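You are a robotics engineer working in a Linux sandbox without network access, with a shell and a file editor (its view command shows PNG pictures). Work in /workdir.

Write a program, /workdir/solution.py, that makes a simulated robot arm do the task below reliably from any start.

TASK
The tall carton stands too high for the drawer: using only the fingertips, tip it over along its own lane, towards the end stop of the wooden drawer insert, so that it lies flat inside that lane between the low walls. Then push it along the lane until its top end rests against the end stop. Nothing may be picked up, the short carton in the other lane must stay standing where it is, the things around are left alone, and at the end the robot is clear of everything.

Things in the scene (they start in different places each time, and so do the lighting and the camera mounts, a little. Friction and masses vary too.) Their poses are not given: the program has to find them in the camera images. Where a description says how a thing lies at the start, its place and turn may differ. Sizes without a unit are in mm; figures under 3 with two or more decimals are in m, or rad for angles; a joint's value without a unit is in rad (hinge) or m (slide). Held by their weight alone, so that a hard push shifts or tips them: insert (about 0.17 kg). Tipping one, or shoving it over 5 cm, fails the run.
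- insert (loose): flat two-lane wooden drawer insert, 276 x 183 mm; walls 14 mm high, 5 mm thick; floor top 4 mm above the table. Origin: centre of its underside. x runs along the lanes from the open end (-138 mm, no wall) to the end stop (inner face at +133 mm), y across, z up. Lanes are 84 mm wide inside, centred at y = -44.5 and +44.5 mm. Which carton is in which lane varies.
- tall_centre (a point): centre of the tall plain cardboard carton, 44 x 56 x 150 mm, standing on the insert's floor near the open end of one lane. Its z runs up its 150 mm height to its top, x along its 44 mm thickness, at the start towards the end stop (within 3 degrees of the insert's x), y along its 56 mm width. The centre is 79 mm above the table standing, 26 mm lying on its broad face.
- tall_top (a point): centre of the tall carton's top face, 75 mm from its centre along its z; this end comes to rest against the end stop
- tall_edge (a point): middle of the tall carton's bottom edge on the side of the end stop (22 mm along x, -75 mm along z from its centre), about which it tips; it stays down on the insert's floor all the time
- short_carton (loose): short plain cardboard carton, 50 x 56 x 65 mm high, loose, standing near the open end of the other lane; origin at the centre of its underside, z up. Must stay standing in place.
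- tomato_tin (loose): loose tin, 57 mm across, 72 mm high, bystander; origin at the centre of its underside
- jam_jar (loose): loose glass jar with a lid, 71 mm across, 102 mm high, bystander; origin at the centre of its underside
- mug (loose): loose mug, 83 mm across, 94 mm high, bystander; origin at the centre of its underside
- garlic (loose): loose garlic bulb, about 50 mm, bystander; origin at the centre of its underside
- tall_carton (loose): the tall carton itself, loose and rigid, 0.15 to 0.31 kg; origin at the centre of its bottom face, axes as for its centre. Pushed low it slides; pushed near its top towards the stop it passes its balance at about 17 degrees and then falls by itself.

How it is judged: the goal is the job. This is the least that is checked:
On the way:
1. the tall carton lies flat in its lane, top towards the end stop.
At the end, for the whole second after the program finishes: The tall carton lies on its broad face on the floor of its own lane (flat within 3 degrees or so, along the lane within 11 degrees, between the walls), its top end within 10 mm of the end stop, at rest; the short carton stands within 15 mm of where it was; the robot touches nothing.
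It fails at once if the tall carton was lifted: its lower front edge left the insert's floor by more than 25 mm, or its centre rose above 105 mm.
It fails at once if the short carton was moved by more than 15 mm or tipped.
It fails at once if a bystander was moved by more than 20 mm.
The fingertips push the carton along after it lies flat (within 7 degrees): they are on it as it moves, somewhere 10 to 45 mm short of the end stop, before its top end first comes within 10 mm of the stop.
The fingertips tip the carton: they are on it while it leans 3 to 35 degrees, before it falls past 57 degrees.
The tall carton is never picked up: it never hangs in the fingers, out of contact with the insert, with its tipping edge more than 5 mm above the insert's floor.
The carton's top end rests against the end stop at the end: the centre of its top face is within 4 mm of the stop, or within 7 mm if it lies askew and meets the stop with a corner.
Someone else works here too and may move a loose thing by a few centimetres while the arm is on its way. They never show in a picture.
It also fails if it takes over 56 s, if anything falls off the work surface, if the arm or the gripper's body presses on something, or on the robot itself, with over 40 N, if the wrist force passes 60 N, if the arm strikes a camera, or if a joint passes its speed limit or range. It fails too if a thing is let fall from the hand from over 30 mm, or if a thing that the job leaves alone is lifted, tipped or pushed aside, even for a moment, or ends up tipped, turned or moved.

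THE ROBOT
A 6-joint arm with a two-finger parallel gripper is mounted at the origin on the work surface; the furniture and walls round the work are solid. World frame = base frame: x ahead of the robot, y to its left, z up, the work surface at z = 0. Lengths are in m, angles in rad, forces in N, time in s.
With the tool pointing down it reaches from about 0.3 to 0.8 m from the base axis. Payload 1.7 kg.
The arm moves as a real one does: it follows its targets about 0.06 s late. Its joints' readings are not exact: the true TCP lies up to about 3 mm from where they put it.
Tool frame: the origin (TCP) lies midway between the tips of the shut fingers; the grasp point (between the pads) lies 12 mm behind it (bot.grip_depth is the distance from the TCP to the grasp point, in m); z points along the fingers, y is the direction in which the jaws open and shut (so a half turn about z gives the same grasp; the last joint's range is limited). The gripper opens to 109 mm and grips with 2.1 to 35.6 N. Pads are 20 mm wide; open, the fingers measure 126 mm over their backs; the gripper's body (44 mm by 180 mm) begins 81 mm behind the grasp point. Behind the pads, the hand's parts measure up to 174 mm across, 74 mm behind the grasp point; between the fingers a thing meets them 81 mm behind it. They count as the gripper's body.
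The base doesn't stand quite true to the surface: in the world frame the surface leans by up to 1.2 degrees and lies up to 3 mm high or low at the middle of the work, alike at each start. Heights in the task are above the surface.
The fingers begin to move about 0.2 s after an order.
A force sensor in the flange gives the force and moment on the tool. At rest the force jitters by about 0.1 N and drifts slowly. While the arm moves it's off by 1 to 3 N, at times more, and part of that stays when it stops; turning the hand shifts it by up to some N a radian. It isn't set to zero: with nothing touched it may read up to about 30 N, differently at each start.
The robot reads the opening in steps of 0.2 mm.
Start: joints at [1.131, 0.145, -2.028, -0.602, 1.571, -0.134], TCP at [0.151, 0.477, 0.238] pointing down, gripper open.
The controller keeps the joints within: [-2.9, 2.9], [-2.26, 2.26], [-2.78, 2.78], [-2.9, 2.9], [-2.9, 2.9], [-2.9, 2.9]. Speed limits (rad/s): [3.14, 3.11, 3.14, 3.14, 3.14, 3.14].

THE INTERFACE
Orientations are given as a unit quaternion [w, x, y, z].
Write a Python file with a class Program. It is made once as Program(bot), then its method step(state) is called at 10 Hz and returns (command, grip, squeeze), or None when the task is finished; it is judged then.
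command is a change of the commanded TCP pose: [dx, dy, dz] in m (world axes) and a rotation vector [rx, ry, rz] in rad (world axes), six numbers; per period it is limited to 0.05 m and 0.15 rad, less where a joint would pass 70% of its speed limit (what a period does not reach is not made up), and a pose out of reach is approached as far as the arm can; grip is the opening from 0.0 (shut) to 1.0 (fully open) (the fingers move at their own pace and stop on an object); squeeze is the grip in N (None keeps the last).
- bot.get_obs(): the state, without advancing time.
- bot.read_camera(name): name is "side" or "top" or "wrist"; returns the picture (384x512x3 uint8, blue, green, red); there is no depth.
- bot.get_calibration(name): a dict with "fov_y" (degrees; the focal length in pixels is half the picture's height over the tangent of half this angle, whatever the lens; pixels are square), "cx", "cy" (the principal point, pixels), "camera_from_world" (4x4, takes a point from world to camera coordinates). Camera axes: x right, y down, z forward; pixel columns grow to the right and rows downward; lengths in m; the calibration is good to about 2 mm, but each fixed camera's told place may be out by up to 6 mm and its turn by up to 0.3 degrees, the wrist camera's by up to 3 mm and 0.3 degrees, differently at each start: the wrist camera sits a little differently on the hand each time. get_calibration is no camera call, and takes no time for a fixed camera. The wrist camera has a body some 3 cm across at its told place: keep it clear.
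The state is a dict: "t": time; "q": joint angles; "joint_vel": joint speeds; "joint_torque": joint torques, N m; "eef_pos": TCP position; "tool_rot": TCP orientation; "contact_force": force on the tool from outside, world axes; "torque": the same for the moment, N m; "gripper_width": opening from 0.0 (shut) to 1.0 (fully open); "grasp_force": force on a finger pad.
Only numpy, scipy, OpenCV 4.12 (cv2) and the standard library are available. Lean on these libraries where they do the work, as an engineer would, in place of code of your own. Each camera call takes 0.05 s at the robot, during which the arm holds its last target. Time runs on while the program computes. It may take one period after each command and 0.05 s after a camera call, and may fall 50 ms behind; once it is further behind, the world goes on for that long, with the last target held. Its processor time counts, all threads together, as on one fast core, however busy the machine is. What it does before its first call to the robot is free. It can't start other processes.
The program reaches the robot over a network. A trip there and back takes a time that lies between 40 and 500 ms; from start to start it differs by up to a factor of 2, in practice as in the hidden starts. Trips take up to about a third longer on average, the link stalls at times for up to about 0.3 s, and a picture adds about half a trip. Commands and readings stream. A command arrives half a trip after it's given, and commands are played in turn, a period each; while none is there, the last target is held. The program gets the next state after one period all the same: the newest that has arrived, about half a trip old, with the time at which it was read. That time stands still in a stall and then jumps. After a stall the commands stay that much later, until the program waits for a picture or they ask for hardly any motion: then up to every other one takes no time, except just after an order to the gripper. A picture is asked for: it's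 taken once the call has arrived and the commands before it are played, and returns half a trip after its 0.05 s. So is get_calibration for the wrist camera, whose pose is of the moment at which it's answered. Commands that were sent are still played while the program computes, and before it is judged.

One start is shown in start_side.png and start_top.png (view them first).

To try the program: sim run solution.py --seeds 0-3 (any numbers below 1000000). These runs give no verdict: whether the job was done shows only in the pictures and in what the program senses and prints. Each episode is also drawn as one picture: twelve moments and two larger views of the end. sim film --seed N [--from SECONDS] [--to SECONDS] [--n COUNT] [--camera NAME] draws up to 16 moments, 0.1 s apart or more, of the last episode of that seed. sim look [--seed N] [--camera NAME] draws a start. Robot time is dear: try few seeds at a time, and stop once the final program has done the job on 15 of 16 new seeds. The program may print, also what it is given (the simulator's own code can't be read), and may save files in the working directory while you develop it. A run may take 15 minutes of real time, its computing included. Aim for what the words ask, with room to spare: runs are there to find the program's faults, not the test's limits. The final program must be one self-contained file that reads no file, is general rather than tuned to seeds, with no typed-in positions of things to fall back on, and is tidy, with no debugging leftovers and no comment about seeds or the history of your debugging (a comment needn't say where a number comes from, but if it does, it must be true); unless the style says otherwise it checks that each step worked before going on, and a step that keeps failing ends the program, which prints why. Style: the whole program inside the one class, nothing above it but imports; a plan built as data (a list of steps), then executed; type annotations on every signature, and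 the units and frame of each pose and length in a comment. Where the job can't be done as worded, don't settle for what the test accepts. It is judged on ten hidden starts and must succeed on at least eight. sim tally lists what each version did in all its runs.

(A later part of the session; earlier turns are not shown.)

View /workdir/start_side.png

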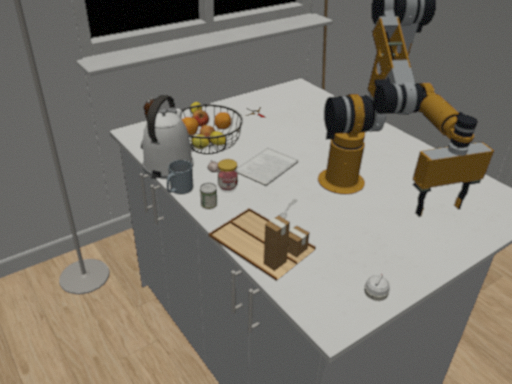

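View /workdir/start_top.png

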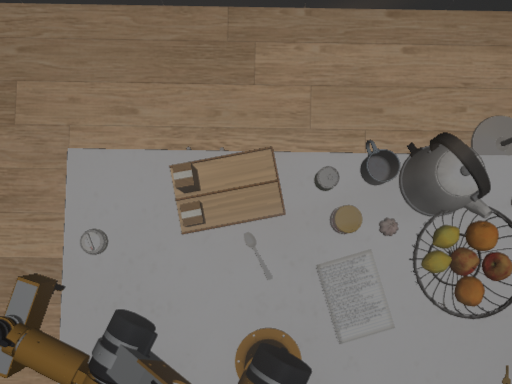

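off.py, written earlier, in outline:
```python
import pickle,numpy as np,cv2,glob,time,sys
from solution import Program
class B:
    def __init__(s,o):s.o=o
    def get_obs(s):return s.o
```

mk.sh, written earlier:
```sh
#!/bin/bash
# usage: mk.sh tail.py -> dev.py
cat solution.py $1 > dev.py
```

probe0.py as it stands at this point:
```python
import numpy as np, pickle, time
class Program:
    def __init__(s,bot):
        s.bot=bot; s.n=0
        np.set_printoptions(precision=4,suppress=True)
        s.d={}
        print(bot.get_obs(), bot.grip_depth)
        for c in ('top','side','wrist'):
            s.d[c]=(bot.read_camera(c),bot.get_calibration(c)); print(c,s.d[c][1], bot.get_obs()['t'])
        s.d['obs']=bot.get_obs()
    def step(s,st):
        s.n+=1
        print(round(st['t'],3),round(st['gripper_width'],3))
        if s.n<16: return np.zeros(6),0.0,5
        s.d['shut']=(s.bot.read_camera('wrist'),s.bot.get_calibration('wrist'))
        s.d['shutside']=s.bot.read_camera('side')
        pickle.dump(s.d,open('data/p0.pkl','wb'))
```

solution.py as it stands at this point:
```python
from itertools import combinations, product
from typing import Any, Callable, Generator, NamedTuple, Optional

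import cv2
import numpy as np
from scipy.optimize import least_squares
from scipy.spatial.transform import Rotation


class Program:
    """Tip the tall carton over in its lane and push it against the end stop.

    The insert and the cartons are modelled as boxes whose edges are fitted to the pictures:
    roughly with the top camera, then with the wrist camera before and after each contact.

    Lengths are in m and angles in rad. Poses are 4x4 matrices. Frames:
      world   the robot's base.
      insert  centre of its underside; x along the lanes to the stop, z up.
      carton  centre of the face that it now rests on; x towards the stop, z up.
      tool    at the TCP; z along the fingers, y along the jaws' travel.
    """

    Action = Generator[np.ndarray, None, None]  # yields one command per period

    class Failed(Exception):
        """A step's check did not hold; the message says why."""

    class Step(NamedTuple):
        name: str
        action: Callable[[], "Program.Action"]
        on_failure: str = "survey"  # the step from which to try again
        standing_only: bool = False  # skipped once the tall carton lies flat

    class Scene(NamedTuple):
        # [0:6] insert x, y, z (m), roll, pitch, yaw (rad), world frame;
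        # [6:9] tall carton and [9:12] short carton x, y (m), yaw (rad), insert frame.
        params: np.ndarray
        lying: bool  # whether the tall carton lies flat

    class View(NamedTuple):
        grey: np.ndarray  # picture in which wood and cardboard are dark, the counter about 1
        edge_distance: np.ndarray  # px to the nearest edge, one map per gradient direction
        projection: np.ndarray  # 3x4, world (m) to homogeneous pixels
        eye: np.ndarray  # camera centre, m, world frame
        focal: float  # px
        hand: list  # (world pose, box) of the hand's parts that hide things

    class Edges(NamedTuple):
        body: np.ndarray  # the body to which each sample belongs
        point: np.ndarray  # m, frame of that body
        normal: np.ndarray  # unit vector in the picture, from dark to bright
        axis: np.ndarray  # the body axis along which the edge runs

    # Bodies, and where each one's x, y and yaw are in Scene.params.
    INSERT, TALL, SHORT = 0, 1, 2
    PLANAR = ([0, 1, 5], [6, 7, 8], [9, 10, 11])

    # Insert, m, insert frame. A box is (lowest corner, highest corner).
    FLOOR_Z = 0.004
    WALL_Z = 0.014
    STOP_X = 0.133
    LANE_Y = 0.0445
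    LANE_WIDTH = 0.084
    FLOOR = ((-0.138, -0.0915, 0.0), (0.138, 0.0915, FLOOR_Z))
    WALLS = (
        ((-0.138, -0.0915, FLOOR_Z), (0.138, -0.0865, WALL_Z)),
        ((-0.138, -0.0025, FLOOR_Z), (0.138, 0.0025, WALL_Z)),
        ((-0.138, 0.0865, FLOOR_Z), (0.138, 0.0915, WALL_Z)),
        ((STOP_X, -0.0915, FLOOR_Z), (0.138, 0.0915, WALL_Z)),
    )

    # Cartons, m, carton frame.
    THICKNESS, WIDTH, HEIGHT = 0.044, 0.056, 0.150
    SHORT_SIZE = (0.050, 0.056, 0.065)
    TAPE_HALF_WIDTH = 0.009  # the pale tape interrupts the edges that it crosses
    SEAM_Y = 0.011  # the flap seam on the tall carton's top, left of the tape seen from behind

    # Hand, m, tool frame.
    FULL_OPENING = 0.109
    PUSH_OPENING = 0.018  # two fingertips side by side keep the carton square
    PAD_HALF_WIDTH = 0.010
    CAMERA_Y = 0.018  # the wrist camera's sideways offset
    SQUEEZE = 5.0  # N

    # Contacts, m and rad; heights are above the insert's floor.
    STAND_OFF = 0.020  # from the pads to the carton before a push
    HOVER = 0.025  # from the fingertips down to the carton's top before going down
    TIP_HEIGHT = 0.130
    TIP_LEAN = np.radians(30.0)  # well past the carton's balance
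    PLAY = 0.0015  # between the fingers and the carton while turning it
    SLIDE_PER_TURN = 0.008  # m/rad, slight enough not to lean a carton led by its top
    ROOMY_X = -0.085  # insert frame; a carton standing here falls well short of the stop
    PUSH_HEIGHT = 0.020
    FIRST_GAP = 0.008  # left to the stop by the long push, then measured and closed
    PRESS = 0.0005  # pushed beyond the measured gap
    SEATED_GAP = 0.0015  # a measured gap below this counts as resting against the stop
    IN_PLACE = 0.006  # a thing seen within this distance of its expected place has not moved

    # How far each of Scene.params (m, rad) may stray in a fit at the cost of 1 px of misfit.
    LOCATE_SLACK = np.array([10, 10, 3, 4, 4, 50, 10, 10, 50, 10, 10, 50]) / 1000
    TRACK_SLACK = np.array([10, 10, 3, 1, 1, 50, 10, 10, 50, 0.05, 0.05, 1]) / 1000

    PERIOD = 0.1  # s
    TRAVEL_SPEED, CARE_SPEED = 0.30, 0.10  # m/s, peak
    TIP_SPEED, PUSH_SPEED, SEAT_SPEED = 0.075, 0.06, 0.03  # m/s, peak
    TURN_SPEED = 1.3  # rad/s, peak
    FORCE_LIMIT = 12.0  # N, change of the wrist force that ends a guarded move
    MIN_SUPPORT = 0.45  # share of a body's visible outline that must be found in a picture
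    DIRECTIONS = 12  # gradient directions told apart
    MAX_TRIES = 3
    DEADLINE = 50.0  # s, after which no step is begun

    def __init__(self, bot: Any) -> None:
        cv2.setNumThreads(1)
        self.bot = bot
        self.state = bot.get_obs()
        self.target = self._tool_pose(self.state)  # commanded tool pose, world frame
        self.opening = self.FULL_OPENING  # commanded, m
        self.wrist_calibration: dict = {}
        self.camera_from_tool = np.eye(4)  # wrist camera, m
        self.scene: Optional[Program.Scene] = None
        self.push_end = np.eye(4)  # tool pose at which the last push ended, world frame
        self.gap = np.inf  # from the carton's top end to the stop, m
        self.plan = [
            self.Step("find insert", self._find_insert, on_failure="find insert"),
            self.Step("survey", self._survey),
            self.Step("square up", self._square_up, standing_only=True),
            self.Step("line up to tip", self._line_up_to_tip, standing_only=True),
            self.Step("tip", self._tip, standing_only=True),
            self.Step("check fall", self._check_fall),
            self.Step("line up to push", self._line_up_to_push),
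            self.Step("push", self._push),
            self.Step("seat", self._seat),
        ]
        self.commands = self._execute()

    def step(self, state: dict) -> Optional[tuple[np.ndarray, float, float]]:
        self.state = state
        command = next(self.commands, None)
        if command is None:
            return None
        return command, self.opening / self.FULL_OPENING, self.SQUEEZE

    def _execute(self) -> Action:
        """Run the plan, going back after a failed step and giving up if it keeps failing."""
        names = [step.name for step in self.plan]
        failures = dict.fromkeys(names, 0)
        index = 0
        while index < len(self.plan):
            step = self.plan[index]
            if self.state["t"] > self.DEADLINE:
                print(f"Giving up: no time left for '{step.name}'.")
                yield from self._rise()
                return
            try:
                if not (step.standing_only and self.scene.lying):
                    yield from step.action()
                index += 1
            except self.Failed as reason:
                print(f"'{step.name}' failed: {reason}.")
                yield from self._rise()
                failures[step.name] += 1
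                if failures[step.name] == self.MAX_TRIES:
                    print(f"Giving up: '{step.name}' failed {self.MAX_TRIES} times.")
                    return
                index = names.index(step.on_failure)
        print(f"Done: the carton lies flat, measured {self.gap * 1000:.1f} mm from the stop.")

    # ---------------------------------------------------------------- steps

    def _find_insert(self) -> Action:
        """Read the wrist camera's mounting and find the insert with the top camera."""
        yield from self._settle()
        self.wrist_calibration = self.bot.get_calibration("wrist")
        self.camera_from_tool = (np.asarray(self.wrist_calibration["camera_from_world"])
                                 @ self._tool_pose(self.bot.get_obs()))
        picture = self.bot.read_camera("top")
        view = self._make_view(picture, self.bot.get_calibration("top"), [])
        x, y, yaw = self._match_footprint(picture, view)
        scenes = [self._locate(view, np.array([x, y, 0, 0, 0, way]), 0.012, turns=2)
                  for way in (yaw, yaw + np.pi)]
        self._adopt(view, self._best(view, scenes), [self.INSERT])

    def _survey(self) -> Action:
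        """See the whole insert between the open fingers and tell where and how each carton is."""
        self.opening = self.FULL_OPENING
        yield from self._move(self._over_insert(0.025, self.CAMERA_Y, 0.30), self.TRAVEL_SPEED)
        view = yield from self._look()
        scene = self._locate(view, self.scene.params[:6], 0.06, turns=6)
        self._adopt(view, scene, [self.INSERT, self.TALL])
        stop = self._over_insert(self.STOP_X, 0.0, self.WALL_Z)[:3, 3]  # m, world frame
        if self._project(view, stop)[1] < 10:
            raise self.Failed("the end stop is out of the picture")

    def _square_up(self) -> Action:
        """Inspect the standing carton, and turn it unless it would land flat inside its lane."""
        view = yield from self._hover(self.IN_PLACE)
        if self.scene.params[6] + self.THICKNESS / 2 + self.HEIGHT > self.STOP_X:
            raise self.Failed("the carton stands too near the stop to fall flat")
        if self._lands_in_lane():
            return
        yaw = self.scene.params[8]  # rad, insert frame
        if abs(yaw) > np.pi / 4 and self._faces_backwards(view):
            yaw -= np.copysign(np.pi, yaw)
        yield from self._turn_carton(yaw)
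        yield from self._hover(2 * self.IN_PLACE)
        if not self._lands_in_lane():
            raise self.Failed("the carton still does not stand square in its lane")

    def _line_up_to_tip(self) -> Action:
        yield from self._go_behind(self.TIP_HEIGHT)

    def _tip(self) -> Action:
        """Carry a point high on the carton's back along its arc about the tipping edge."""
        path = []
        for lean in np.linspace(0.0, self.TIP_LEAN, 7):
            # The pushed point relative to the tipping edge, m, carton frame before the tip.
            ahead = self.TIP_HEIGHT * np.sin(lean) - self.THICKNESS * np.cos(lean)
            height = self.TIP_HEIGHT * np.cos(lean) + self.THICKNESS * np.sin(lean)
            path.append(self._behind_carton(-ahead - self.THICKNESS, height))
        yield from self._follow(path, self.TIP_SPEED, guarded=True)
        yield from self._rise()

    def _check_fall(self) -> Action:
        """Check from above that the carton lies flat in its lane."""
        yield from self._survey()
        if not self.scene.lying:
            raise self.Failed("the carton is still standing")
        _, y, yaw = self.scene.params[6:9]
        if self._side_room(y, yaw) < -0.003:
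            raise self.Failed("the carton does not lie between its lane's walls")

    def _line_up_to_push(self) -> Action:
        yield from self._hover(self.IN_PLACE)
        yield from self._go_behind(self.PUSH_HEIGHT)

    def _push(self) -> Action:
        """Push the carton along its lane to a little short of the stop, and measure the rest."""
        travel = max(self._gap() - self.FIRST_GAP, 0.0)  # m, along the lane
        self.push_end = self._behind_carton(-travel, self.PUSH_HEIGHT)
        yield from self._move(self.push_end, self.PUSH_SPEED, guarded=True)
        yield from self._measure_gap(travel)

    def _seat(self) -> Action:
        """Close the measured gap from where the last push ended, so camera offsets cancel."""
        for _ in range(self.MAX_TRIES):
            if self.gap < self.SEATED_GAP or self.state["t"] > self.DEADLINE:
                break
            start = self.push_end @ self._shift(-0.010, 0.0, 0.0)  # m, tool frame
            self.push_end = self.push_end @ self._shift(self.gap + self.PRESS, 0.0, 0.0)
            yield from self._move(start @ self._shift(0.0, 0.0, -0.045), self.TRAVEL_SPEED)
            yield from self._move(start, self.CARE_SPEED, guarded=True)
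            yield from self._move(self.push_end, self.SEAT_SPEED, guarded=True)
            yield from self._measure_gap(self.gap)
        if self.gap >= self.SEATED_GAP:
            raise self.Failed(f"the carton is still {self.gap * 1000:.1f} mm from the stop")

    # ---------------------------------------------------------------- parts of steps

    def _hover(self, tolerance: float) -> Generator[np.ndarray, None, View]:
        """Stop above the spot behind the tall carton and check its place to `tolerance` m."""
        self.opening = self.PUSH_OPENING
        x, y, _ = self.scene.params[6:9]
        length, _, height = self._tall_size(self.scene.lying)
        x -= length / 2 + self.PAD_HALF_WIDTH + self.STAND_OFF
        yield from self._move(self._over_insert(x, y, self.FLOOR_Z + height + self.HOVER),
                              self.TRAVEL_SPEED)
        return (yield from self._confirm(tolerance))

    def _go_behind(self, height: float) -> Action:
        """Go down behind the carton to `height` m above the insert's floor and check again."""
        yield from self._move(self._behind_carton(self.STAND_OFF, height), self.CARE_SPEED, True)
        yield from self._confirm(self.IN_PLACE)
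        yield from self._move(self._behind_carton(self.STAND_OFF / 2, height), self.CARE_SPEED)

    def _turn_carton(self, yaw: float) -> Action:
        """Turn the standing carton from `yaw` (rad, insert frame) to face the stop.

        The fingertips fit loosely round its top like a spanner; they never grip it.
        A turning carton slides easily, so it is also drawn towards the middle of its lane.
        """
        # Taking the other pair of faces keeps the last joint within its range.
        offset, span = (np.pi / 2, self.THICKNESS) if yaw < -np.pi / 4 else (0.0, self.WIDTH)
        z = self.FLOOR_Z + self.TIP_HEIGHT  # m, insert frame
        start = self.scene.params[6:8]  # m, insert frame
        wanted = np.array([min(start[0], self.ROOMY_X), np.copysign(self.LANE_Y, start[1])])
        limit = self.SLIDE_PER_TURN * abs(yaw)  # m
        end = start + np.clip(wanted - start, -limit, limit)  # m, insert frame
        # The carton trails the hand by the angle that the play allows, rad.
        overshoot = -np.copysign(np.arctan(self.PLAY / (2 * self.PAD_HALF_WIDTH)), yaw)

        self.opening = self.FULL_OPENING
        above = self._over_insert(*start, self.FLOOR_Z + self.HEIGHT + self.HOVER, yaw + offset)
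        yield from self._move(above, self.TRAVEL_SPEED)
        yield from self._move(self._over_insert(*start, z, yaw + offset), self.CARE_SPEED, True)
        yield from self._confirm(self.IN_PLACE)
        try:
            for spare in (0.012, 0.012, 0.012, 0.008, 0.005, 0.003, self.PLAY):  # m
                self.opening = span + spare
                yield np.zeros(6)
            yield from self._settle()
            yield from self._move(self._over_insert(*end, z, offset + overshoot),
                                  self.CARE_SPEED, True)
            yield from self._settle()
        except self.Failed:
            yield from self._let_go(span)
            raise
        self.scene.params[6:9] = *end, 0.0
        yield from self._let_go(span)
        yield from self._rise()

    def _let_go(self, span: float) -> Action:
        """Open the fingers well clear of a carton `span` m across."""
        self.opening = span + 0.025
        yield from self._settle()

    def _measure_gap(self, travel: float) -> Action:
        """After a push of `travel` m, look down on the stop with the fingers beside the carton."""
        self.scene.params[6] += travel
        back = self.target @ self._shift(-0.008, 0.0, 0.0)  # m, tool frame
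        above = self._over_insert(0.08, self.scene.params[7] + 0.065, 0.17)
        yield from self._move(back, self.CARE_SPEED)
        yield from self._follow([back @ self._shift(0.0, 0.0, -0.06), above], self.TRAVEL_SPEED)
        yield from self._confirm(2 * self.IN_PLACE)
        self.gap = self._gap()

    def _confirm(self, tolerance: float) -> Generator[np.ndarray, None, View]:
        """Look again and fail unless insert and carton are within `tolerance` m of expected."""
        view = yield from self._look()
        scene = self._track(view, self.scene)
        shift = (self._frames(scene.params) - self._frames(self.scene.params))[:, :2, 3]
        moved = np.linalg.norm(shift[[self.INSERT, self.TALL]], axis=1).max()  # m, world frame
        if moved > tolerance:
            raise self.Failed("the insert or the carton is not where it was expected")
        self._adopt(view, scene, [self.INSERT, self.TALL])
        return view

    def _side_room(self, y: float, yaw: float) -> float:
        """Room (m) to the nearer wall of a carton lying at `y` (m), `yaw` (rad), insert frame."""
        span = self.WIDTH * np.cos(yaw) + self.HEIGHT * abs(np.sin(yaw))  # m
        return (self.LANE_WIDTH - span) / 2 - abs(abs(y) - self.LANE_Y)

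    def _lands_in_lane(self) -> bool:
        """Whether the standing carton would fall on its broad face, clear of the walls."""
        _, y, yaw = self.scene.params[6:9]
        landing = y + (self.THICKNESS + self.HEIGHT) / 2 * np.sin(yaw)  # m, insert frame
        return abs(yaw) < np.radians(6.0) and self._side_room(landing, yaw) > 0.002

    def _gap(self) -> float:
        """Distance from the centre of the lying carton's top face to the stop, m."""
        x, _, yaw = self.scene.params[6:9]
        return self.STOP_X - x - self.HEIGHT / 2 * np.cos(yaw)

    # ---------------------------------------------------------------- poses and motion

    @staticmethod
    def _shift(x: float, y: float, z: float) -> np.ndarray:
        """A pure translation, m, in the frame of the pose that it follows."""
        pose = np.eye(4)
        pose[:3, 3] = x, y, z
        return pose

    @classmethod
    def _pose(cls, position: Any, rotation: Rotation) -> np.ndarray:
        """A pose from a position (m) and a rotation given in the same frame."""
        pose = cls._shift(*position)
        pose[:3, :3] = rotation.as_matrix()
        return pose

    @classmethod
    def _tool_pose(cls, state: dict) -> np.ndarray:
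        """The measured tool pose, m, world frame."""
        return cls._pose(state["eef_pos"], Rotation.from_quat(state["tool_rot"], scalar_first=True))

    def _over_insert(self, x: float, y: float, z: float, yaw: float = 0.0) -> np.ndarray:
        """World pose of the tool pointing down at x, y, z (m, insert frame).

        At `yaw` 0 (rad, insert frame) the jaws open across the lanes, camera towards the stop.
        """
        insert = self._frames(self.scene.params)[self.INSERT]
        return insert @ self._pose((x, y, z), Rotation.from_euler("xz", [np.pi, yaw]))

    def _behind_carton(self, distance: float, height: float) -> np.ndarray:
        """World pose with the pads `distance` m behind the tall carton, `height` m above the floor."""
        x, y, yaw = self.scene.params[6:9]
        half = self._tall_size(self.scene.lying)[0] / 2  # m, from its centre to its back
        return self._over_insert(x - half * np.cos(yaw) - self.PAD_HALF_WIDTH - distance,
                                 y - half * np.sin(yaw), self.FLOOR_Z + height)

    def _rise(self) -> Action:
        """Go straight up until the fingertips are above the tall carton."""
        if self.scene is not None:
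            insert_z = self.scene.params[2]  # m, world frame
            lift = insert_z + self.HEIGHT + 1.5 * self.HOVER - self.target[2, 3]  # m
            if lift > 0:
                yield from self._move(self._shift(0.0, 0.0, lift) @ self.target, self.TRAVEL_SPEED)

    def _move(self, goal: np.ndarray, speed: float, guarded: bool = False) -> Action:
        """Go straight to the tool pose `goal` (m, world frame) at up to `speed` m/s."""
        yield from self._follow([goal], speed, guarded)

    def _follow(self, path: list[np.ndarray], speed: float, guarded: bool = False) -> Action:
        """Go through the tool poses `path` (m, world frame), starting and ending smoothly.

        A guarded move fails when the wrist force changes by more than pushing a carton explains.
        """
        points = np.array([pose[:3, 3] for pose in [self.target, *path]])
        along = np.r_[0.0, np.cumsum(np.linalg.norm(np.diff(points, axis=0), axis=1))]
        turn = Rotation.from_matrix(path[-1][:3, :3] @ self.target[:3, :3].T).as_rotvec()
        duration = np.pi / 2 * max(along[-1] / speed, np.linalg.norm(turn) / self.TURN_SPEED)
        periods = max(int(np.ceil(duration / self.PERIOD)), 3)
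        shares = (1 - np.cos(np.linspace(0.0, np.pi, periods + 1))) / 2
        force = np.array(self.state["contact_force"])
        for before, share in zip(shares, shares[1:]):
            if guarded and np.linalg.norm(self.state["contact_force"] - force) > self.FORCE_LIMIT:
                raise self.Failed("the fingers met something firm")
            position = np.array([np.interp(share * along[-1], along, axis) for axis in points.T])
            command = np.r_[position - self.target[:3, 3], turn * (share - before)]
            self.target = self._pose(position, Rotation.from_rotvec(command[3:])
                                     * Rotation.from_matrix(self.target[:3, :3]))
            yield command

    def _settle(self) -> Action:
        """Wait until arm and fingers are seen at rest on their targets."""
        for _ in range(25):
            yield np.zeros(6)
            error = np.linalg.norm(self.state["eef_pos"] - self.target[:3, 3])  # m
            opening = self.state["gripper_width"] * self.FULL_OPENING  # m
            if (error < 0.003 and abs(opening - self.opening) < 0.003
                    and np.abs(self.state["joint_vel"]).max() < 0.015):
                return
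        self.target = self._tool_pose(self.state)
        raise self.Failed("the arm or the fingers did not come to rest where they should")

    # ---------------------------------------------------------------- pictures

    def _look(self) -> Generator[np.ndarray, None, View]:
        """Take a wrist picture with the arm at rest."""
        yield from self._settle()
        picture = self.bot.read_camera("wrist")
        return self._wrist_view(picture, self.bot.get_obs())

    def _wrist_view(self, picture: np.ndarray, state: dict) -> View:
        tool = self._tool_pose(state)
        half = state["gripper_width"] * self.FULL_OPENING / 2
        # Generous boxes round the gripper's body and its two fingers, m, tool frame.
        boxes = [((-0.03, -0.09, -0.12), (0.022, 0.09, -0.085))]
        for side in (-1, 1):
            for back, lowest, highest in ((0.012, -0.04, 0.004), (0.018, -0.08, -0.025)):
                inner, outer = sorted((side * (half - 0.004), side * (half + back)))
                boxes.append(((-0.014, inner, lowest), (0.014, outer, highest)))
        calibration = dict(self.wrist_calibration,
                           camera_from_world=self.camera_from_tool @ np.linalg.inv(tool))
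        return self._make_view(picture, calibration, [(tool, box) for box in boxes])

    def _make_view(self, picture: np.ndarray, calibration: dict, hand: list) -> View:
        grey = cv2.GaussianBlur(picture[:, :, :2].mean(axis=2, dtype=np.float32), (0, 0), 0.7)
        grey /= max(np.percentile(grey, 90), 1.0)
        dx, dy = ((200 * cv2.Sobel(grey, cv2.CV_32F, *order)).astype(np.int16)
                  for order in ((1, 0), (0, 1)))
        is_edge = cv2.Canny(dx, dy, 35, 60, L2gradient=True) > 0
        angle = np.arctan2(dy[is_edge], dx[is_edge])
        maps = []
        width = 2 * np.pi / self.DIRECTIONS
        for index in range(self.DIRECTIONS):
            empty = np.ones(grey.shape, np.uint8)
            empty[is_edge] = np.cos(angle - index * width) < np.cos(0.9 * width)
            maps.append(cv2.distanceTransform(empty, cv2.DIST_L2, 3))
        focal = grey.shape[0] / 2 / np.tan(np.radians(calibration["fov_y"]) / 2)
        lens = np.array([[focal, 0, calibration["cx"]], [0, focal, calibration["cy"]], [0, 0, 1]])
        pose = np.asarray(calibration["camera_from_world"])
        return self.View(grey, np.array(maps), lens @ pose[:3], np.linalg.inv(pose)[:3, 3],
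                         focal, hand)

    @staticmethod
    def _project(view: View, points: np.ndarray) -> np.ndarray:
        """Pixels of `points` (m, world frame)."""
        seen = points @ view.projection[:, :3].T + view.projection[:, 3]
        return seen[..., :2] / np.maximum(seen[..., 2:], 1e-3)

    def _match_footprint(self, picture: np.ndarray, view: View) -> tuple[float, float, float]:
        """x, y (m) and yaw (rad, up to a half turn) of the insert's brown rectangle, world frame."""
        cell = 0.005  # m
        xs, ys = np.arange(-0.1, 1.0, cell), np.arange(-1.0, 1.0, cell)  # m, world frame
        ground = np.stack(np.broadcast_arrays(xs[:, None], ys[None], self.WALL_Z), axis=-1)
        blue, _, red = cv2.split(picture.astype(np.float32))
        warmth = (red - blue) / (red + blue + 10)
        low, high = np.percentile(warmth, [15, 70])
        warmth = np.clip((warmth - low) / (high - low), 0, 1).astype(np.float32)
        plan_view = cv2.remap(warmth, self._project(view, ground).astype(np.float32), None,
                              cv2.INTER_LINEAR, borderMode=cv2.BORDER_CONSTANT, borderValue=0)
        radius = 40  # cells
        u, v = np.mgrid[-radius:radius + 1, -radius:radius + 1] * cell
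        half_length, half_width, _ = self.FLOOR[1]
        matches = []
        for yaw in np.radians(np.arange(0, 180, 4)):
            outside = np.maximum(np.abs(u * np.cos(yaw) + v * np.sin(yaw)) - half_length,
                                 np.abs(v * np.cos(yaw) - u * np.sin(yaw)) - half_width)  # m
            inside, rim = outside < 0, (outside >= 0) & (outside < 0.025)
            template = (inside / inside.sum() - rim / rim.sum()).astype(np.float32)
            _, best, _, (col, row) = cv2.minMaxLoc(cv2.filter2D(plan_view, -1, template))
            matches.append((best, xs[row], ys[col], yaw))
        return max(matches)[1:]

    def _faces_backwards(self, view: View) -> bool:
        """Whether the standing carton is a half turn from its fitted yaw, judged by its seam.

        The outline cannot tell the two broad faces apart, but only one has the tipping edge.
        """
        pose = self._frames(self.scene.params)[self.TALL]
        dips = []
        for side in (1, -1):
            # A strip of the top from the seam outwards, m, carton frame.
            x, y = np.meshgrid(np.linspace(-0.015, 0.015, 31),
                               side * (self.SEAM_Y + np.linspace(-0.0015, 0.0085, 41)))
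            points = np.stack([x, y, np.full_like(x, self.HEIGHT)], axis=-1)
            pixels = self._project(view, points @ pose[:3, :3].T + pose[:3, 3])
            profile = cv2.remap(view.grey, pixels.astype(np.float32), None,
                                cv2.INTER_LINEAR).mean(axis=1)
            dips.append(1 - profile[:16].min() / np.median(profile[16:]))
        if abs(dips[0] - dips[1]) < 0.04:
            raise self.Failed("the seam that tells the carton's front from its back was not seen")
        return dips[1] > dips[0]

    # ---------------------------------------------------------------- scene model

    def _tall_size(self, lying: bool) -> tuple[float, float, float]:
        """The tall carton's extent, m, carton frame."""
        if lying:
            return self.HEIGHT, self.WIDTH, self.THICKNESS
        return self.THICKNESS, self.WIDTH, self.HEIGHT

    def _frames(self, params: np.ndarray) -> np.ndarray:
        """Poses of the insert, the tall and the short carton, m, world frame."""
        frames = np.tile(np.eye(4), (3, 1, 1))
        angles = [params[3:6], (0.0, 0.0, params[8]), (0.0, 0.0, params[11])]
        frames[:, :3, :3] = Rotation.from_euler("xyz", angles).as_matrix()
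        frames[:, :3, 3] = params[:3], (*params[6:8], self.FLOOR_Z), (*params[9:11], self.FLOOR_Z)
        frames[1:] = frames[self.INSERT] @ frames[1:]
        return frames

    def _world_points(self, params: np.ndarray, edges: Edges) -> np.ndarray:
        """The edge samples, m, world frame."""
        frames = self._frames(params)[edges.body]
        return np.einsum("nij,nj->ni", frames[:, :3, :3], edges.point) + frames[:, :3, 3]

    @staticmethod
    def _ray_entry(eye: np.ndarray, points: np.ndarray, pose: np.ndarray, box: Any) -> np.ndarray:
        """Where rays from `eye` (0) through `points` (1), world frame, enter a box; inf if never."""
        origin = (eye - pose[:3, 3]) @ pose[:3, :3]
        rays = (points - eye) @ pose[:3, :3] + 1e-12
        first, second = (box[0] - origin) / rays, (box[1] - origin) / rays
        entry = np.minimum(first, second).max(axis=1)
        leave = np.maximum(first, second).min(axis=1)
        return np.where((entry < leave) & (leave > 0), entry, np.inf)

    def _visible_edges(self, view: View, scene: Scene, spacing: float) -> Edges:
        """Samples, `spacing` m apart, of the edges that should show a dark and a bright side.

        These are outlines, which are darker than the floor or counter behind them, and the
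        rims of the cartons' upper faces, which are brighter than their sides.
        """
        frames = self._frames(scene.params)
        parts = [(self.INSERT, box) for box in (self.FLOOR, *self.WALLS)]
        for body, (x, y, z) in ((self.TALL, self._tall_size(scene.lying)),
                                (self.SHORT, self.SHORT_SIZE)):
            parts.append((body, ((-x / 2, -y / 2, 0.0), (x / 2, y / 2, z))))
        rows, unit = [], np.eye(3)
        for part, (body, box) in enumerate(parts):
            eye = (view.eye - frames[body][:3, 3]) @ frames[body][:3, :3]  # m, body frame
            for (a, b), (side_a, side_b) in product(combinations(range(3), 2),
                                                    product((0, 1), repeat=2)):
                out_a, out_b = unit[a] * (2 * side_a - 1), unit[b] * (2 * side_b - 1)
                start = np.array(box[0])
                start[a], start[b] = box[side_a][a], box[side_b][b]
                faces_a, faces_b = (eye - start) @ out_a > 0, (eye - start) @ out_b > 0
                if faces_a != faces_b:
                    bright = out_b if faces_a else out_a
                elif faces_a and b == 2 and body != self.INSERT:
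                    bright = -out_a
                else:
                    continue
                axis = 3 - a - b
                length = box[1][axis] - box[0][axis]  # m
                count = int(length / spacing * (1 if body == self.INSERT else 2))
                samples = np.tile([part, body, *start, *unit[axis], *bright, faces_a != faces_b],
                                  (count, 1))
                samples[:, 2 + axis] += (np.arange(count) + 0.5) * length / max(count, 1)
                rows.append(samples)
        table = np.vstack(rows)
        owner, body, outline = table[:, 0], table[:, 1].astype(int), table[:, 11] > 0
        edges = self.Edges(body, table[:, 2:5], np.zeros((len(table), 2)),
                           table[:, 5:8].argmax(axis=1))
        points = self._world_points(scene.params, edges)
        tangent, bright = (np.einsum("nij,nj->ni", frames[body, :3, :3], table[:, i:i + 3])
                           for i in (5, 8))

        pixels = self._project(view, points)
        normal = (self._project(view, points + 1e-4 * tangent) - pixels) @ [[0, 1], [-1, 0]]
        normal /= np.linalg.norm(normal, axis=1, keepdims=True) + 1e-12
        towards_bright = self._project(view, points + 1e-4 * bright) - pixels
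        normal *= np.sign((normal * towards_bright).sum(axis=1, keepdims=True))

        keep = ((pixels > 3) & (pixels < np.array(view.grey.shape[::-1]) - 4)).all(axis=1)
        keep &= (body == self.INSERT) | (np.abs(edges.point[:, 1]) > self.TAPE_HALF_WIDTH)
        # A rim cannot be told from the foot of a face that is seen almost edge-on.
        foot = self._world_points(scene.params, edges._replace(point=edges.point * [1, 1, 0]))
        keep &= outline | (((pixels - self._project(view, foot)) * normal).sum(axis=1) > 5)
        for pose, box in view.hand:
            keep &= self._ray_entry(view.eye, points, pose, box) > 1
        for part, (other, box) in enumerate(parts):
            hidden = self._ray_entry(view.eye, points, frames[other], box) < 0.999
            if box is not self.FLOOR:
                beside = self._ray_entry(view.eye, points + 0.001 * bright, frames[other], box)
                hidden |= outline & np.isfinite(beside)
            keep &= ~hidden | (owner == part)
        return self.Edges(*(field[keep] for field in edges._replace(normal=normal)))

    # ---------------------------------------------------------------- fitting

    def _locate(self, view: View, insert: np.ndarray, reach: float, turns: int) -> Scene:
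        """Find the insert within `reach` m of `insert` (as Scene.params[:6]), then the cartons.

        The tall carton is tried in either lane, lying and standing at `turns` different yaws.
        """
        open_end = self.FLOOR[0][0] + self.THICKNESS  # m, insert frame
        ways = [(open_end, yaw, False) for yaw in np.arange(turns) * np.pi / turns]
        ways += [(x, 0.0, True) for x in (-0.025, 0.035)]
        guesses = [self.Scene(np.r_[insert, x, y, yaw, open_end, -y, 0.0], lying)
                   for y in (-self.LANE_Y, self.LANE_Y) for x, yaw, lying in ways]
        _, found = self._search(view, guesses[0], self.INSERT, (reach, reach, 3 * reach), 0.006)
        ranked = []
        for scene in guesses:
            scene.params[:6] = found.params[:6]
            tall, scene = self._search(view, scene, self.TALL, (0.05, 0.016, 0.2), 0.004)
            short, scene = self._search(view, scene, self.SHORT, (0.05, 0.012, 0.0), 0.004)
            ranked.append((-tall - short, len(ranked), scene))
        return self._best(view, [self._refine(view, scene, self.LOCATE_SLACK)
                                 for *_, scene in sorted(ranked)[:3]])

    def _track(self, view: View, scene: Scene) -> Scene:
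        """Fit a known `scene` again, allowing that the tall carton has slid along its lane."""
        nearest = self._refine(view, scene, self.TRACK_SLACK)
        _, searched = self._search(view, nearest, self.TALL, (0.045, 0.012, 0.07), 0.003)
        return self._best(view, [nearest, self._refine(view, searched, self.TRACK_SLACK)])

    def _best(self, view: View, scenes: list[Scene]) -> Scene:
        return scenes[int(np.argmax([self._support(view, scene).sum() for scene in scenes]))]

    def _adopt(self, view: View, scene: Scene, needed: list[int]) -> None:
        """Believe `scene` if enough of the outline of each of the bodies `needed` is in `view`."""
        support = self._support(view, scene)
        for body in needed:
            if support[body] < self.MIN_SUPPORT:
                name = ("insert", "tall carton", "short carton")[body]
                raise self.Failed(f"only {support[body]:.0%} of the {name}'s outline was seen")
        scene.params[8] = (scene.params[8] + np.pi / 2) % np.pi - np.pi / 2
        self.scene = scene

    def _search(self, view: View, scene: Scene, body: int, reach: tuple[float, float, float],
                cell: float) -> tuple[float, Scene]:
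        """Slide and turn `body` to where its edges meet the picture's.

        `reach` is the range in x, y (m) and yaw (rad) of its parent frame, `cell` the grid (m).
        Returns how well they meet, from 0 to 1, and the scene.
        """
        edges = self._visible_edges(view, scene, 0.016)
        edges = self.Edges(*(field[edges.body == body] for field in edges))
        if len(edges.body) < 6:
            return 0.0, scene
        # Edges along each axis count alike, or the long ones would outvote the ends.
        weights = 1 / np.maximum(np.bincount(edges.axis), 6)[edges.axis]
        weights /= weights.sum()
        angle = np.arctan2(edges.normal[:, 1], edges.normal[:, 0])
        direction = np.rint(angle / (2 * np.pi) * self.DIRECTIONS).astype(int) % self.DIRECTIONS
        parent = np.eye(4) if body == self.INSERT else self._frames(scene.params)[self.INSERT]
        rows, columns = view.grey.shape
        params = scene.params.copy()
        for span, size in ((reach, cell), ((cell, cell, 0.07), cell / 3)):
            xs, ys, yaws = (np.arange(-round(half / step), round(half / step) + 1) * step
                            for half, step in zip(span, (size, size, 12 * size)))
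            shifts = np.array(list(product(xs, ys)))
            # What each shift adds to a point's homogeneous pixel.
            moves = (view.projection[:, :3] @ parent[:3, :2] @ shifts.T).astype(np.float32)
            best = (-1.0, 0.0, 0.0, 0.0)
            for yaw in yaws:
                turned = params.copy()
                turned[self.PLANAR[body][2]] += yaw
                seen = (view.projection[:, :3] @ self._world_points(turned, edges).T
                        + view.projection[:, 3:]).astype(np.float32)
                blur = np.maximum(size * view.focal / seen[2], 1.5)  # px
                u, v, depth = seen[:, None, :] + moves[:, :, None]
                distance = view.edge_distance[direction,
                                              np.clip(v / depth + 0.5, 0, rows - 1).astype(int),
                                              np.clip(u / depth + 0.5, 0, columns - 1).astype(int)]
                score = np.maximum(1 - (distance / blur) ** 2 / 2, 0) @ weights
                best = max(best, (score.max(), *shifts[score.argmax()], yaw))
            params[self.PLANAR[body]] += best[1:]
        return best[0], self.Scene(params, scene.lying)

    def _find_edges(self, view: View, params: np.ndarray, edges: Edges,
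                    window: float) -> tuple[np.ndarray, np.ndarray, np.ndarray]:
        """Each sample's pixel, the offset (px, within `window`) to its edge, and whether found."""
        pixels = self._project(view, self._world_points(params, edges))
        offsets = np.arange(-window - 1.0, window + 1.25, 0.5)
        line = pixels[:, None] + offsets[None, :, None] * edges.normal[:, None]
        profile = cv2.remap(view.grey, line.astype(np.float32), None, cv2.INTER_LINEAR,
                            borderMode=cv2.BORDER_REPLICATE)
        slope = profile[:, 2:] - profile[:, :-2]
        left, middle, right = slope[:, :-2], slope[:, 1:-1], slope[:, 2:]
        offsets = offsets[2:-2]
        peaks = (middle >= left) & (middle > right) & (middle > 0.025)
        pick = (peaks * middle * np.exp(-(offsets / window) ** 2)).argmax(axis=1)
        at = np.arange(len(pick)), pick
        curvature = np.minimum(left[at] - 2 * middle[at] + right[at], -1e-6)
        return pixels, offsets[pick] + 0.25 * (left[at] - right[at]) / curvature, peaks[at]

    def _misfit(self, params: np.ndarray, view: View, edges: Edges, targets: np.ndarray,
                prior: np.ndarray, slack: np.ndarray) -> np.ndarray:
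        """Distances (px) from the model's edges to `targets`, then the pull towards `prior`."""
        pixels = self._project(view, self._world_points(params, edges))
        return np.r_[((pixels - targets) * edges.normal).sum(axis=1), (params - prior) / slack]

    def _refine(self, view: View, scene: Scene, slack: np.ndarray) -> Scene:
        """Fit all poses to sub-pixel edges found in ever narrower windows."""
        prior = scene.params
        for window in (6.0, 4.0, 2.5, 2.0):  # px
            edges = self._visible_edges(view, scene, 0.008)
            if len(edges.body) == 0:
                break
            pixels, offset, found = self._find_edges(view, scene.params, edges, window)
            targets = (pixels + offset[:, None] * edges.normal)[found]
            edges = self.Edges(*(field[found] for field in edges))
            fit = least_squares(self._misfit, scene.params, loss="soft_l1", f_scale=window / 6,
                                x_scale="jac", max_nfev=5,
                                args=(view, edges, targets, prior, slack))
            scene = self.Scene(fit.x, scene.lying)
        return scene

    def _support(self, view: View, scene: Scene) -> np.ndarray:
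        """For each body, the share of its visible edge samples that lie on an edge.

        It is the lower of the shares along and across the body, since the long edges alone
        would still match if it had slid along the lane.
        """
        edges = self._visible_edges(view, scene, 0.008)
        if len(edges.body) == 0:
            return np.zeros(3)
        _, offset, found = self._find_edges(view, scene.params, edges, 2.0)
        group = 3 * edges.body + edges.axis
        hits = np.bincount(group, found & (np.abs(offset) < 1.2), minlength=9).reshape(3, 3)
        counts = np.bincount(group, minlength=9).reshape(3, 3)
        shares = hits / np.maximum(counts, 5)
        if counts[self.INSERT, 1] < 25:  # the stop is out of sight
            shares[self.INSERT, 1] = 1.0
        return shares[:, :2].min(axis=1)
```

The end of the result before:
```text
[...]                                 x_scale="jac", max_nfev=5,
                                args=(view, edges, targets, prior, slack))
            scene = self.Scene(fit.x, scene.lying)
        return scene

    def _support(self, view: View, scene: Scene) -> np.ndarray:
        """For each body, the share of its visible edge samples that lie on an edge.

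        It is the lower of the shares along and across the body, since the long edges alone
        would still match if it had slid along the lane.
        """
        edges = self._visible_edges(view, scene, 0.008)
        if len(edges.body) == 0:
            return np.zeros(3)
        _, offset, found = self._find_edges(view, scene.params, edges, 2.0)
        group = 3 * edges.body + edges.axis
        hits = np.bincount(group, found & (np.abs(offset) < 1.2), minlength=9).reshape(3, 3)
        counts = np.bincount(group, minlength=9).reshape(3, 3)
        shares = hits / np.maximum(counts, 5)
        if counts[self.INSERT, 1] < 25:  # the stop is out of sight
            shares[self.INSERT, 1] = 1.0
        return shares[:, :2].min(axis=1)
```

```bash
cd /workdir; python3 - <<'E'
s=open('solution.py').read()
def rep(a,b):
    global s
    assert a in s,a
    s=s.replace(a,b)
rep("    IN_PLACE = 0.006  # a thing seen within this distance of its expected place has not moved\n","    IN_PLACE = 0.008  # a thing seen within this distance of its expected place has not moved\n    NEARBY = 0.012  # the same after the hand has turned or pushed\n")
rep("2 * self.IN_PLACE","self.NEARBY")
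rep('''        yield from self._confirm(self.IN_PLACE)
        try:''','''        yield from self._confirm(self.NEARBY)
        try:''')
rep('''        above = self._over_insert(*start, self.FLOOR_Z + self.HEIGHT + self.HOVER, yaw + offset)
        yield from self._move(above, self.TRAVEL_SPEED)''','''        clear = self.FLOOR_Z + self.HEIGHT + self.HOVER  # m, insert frame
        yield from self._move(self._over_insert(*start, clear, yaw + offset), self.TRAVEL_SPEED)''')
rep("self.scene.params[7] + 0.065, 0.17)","self.scene.params[7] + 0.065, 0.17)  # m, insert frame")
rep('''        yield from self._move(self._over_insert(0.025, self.CAMERA_Y, 0.30), self.TRAVEL_SPEED)''','''        above = self._over_insert(0.025, self.CAMERA_Y, 0.30)  # m, insert frame
        yield from self._move(above, self.TRAVEL_SPEED)''')
rep('''        wanted = np.array([min(start[0], self.ROOMY_X), np.copysign(self.LANE_Y, start[1])])
''','''        wanted = np.array([min(start[0], self.ROOMY_X), np.copysign(self.LANE_Y, start[1])])  # m
''')
rep("# Taking the other pair of faces keeps the last joint within its range.","# The hand's yaw from the carton's (rad) and the width between the fingers (m):\n        # taking the broad faces for a turn to the left keeps the last joint within its range.")
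rep('''        x, y, _ = self.scene.params[6:9]
        length, _, height = self._tall_size(self.scene.lying)
''','''        x, y, _ = self.scene.params[6:9]  # m, insert frame
        length, _, height = self._tall_size(self.scene.lying)  # m, carton frame
''')
rep("        path = []\n","        path = []  # tool poses, m, world frame\n")
rep("        _, y, yaw = self.scene.params[6:9]\n","        _, y, yaw = self.scene.params[6:9]  # m, rad, insert frame\n")
rep("        x, _, yaw = self.scene.params[6:9]\n","        x, _, yaw = self.scene.params[6:9]  # m, rad, insert frame\n")
rep("        x, y, yaw = self.scene.params[6:9]\n","        x, y, yaw = self.scene.params[6:9]  # m, rad, insert frame\n")
rep("self._match_footprint(picture, view)\n","self._match_footprint(picture, view)  # m, rad, world frame\n")
rep("self.push_end = self._behind_carton(-travel, self.PUSH_HEIGHT)\n","self.push_end = self._behind_carton(-travel, self.PUSH_HEIGHT)  # m, world frame\n")
rep('''        tool = self._tool_pose(state)
        half = state["gripper_width"] * self.FULL_OPENING / 2
''','''        tool = self._tool_pose(state)  # m, world frame
        half = state["gripper_width"] * self.FULL_OPENING / 2  # m, tool frame
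''')
rep('''pose = np.asarray(calibration["camera_from_world"])\n''','''pose = np.asarray(calibration["camera_from_world"])  # m, world to camera frame\n''')
rep("pose = self._frames(self.scene.params)[self.TALL]\n","pose = self._frames(self.scene.params)[self.TALL]  # m, world frame\n")
rep('"""World pose with the pads `distance` m behind the tall carton, `height` m above the floor."""','"""World tool pose: pads `distance` m behind the tall carton, `height` m above the floor."""')
rep('"""x, y (m) and yaw (rad, up to a half turn) of the insert\'s brown rectangle, world frame."""','"""World x, y (m) and yaw (rad, up to a half turn) of the insert\'s brown rectangle."""')
rep('"""Where rays from `eye` (0) through `points` (1), world frame, enter a box; inf if never."""','"""Where world rays from `eye` (0) through `points` (1) enter a box; inf if never."""')
rep('''        if counts[self.INSERT, 1] < 25:''','''        if counts[self.INSERT, 1] < 25:''')
open('solution.py','w').write(s)
E
awk 'length>100{print FILENAME": "FNR}' solution.py
cat > off4.py <<'E'
from off import *
from multiprocessing import Pool
d=pickle.load(open('data/p0.pkl','rb'))
def one(s):
    im=cv2.imread(f'looks/top_{s}.png');P=Program(B(d['obs']));v=P._make_view(im,d['top'][1],[]);x,y,yaw=P._match_footprint(im,v)
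    sc=[P._locate(v,np.array([x,y,0,0,0,w]),0.012,2) for w in (yaw,yaw+np.pi)];su=[P._support(v,c) for c in sc];b=P._best(v,sc)
    return s,(b.params*SC)[[0,1,5]].round(),b.lying,P._support(v,b),round(abs(su[0].sum()-su[1].sum()),2)
if __name__=='__main__':
    for r in Pool(4).map(one,range(48)):print(*r)
E
export OMP_NUM_THREADS=1 OPENBLAS_NUM_THREADS=1; python3 off4.py
```

```text
0 [412. 258. 281.] False [0.99 0.94 0.92] 1.52
1 [428. 280. 283.] False [1.   0.97 1.  ] 1.39
2 [431. 226. 261.] False [0.99 1.   1.  ] 1.83
3 [425. 248. 272.] False [1. 1. 1.] 1.62
4 [428. 181. 261.] False [0.99 1.   1.  ] 1.29
5 [362. 249. 266.] False [1.   1.   0.83] 1.42
6 [439. 252. 266.] False [1.   0.95 0.83] 1.5
7 [458. 235. 264.] False [1. 1. 1.] 1.8
8 [413. 253. 279.] False [1.   0.59 1.  ] 1.0
9 [370. 241. 276.] False [1.   0.91 1.  ] 1.61
10 [460. 165. 263.] False [1.   0.94 1.  ] 1.57
11 [373. 243. 264.] False [1.   1.   0.73] 1.08
12 [439. 270. 260.] False [0.99 1.   1.  ] 1.43
13 [424. 237. 265.] False [0.99 1.   1.  ] 1.39
14 [431. 156. 281.] False [1.  1.  0.5] 0.86
15 [448. 194. 259.] False [0.99 1.   0.5 ] 1.16
16 [452. 156. 266.] False [1.   0.94 0.42] 1.25
17 [431. 243. 268.] False [1.  1.  0.8] 1.2
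18 [365. 261. 280.] False [0.99 1.   1.  ] 1.61
19 [367. 242. 260.] False [1. 1. 1.] 1.61
20 [436. 182. 272.] False [1.   0.97 0.9 ] 1.33
21 [439. 135. 259.] False [0.98 1.   0.95] 1.86
22 [421. 220. 273.] False [1.   0.64 1.  ] 1.43
23 [460. 216. 280.] False [1.   0.97 1.  ] 1.53
24 [451. 148. 270.] False [0.96 1.   0.95] 1.28
25 [407. 270. 275.] False [0.99 1.   0.95] 1.36
26 [367. 260. 276.] False [1.   1.   0.97] 1.33
27 [423. 239. 265.] False [0.99 1.   0.9 ] 1.48
28 [450. 230. 260.] False [1.   0.94 1.  ] 1.53
29 [361. 229. 264.] False [1. 1. 1.] 1.56
30 [450. 156. 272.] False [1.   0.77 0.75] 1.3
31 [395. 252. 269.] False [0.99 0.79 0.95] 1.49
32 [398. 265. 266.] False [1.   0.86 0.8 ] 0.94
33 [409. 261. 278.] False [1.   0.94 1.  ] 1.56
34 [438. 210. 276.] False [1.   1.   0.79] 1.16
35 [434. 171. 281.] False [0.98 1.   0.71] 1.13
36 [423. 221. 266.] False [0.99 0.91 1.  ] 1.59
37 [419. 243. 274.] False [1. 1. 1.] 1.86
38 [418. 247. 273.] False [0.99 0.67 1.  ] 0.99
39 [437. 220. 259.] False [0.97 0.59 0.67] 0.61
40 [414. 226. 269.] False [1. 1. 1.] 1.57
41 [436. 198. 278.] False [0.99 0.97 0.67] 0.95
42 [414. 254. 274.] False [1.   0.92 1.  ] 1.21
43 [436. 232. 280.] False [1.   0.94 0.85] 1.2
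44 [361. 250. 283.] False [1. 1. 1.] 1.52
45 [413. 280. 279.] False [0.99 1.   0.88] 1.51
46 [455. 225. 274.] False [1.   0.94 0.9 ] 1.25
47 [451. 178. 267.] False [1.   0.74 0.8 ] 0.94
```

```bash
cd /workdir; sim run solution.py --seeds 5000-5007
```

```text
seed 5000: ran (25.07 s, 1.57 s of it while the program computed)
  peaks (forces smoothed over 0.04 s; joint_speed as a share of its limit): {'wrist_N': 2.36, 'joint_speed': 0.29}
  printed:
    Done: the carton lies flat, measured 0.3 mm from the stop.
seed 5001: ran (33.38 s, 1.94 s of it while the program computed)
  peaks (forces smoothed over 0.04 s; joint_speed as a share of its limit): {'wrist_N': 2.7, 'joint_speed': 0.42}
  printed:
    Done: the carton lies flat, measured 0.5 mm from the stop.
seed 5002: ran (25.58 s, 1.62 s of it while the program computed)
  peaks (forces smoothed over 0.04 s; joint_speed as a share of its limit): {'wrist_N': 3.96, 'joint_speed': 0.27}
  printed:
    Done: the carton lies flat, measured 0.6 mm from the stop.
seed 5003: ran (26.16 s, 1.61 s of it while the program computed)
  peaks (forces smoothed over 0.04 s; joint_speed as a share of its limit): {'wrist_N': 1.8, 'joint_speed': 0.36}
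  printed:
    Done: the carton lies flat, measured -5.2 mm from the stop.
seed 5004: ran (25.81 s, 1.75 s of it while the program computed)
  peaks (forces smoothed over 0.04 s; joint_speed as a share of its limit): {'wrist_N': 1.78, 'joint_speed': 0.3}
  printed:
    Done: the carton lies flat, measured 0.2 mm from the stop.
seed 5005: ran (26.19 s, 1.91 s of it while the program computed)
  peaks (forces smoothed over 0.04 s; joint_speed as a share of its limit): {'wrist_N': 3.65, 'joint_speed': 0.29}
  printed:
    Done: the carton lies flat, measured 0.5 mm from the stop.
seed 5006: ran (26.82 s, 1.85 s of it while the program computed)
  peaks (forces smoothed over 0.04 s; joint_speed as a share of its limit): {'wrist_N': 2.81, 'joint_speed': 0.31}
  printed:
    Done: the carton lies flat, measured 0.5 mm from the stop.
seed 5007: ran (26.59 s, 1.78 s of it while the program computed)
  peaks (forces smoothed over 0.04 s; joint_speed as a share of its limit): {'wrist_N': 7.11, 'joint_speed': 0.35}
  printed:
    Done: the carton lies flat, measured 0.4 mm from the stop.
seed 5000 drawn, picture: /workdir/pics/film_47_5000.png
seed 5001 drawn, picture: /workdir/pics/film_47_5001.png
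seed 5002 drawn, picture: /workdir/pics/film_47_5002.png
seed 5003 drawn, picture: /workdir/pics/film_47_5003.png
seed 5004 drawn, picture: /workdir/pics/film_47_5004.png
seed 5005 drawn, picture: /workdir/pics/film_47_5005.png
seed 5006 drawn, picture: /workdir/pics/film_47_5006.png
seed 5007 drawn, picture: /workdir/pics/film_47_5007.png
8 run
```

```bash
cd /workdir; ./mk.sh t_dev.py; sim run dev.py --seeds 5003,5007 | grep -v drawn; ls -t data | head -2
```

View /workdir/pics/film_47_5003.png

```text
seed 5003: ran (26.25 s, 1.54 s of it while the program computed)
  peaks (forces smoothed over 0.04 s; joint_speed as a share of its limit): {'wrist_N': 3.07, 'joint_speed': 0.36}
  printed:
      0.4 find insert      403.8  227.1    2.8   -0.9    0.0  273.6  -83.7  -49.9   -0.2  -96.6   45.4    1.0 S [100  90  87]
      4.8 survey           403.4  235.3    0.1    0.1    1.1  273.5  -85.3  -47.9   -0.9  -96.2   45.9    0.1 S [100  95  79]
      6.7 square up        401.6  234.7   -0.5    0.1    1.1  273.4  -85.1  -47.6   -1.3  -96.2   46.0    0.1 S [100  94 100]
       backwards: False
      8.0 line up to tip   402.0  235.1   -0.7    0.1    1.1  273.4  -84.8  -47.8   -1.4  -96.1   46.0    0.1 S [100  80  75]
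     11.9 check fall       404.0  235.2    0.9    0.1    1.1  273.5    8.4  -51.8   -1.3  -96.4   46.0    0.1 L [100  95 100]
     14.4 line up to push  402.3  234.3   -0.7    0.1    1.1  273.4    7.8  -51.7   -1.1  -96.3   46.4    0.1 L [100 100 100]
     15.9 line up to push  402.3  234.7   -0.7    0.1    1.1  273.5    8.1  -51.7   -1.2  -96.3   46.8    0.1 L [100 100 100]
     19.7 push             404.1  234.3    0.2    0.1    1.1  273.5   47.1  -50.4   -0.2  -96.3   46.8    0.1 L [100 100   0]
     24.8 seat             404.2  233.6    0.4    0.1    1.1  273.6   57.6  -50.4   -0.2  -96.3   46.8    0.1 L [100 100   0]
    Done: the carton lies flat, measured 0.4 mm from the stop.
seed 5007: ran (35.7 s, 2.59 s of it while the program computed)
  peaks (forces smoothed over 0.04 s; joint_speed as a share of its limit): {'wrist_N': 6.61, 'joint_speed': 0.37}
  printed:
      0.3 find insert      437.1  152.5   -3.8   -0.1    0.9  271.4 -105.4  -48.4    0.2  -91.3   48.4    0.4 S [100 100 100]
      4.9 survey           447.4  155.0   -2.0    0.2    0.9  271.5 -106.4  -48.5    2.2  -91.9   48.0    0.5 S [100 100 100]
      6.8 square up        445.3  155.1   -1.7    0.2    0.9  271.5 -106.2  -48.8    1.8  -91.8   48.0    0.5 S [100 100  97]
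       backwards: False
      8.1 line up to tip   445.3  155.3   -2.0    0.2    0.9  271.5 -106.2  -48.9    1.7  -91.8   48.0    0.5 S [100 100  94]
     12.2 check fall       447.4  154.8   -1.2    0.9    1.0  271.6  -12.3  -45.1    2.0  -91.4   48.1    0.0 L [100 100 100]
     14.5 line up to push  444.9  155.0   -1.9    0.9    1.0  271.5  -12.5  -44.9    2.2  -91.4   48.6    0.1 L [100 100 100]
     15.9 line up to push  444.3  154.8   -2.4    0.9    1.0  271.5  -12.7  -44.8    2.4  -91.4   48.6    0.1 L [100 100 100]
     20.5 push             446.7  155.5   -1.3    0.9    1.0  272.8   49.4  -47.6   -0.1  -91.4   48.6    0.1 L [ 0 96  0]
    'push' failed: only 0% of the insert's outline was seen.
     22.1 survey           447.2  147.4   -1.3    0.9    1.0  272.9   41.1  -47.2   -0.3  -91.4   48.2    0.1 L [100 100 100]
     23.0 check fall       447.5  147.2   -1.0    0.9    1.0  272.9   41.0  -47.2   -0.3  -91.4   48.2    0.1 L [100 100 100]
     25.0 line up to push  445.2  147.9   -1.7    0.9    1.0  272.9   41.1  -47.1   -0.2  -91.4   48.2    0.2 L [100 100 100]
     26.7 line up to push  444.9  147.9   -2.2    0.9    1.1  272.8   41.3  -47.1   -0.0  -91.4   48.2    0.2 L [ 98 100  66]
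     29.4 push             446.8  147.1   -1.8    0.9    1.0  272.9   48.2  -47.3   -0.2  -91.4   48.2    0.2 L [100  96   0]
     34.3 seat             447.0  146.1   -1.7    0.9    1.0  273.1   57.6  -47.7   -0.1  -91.4   48.2    0.2 L [100 100   0]
    Done: the carton lies flat, measured 0.4 mm from the stop.
2 run
r_437_152.pkl
r_403_227.pkl
```

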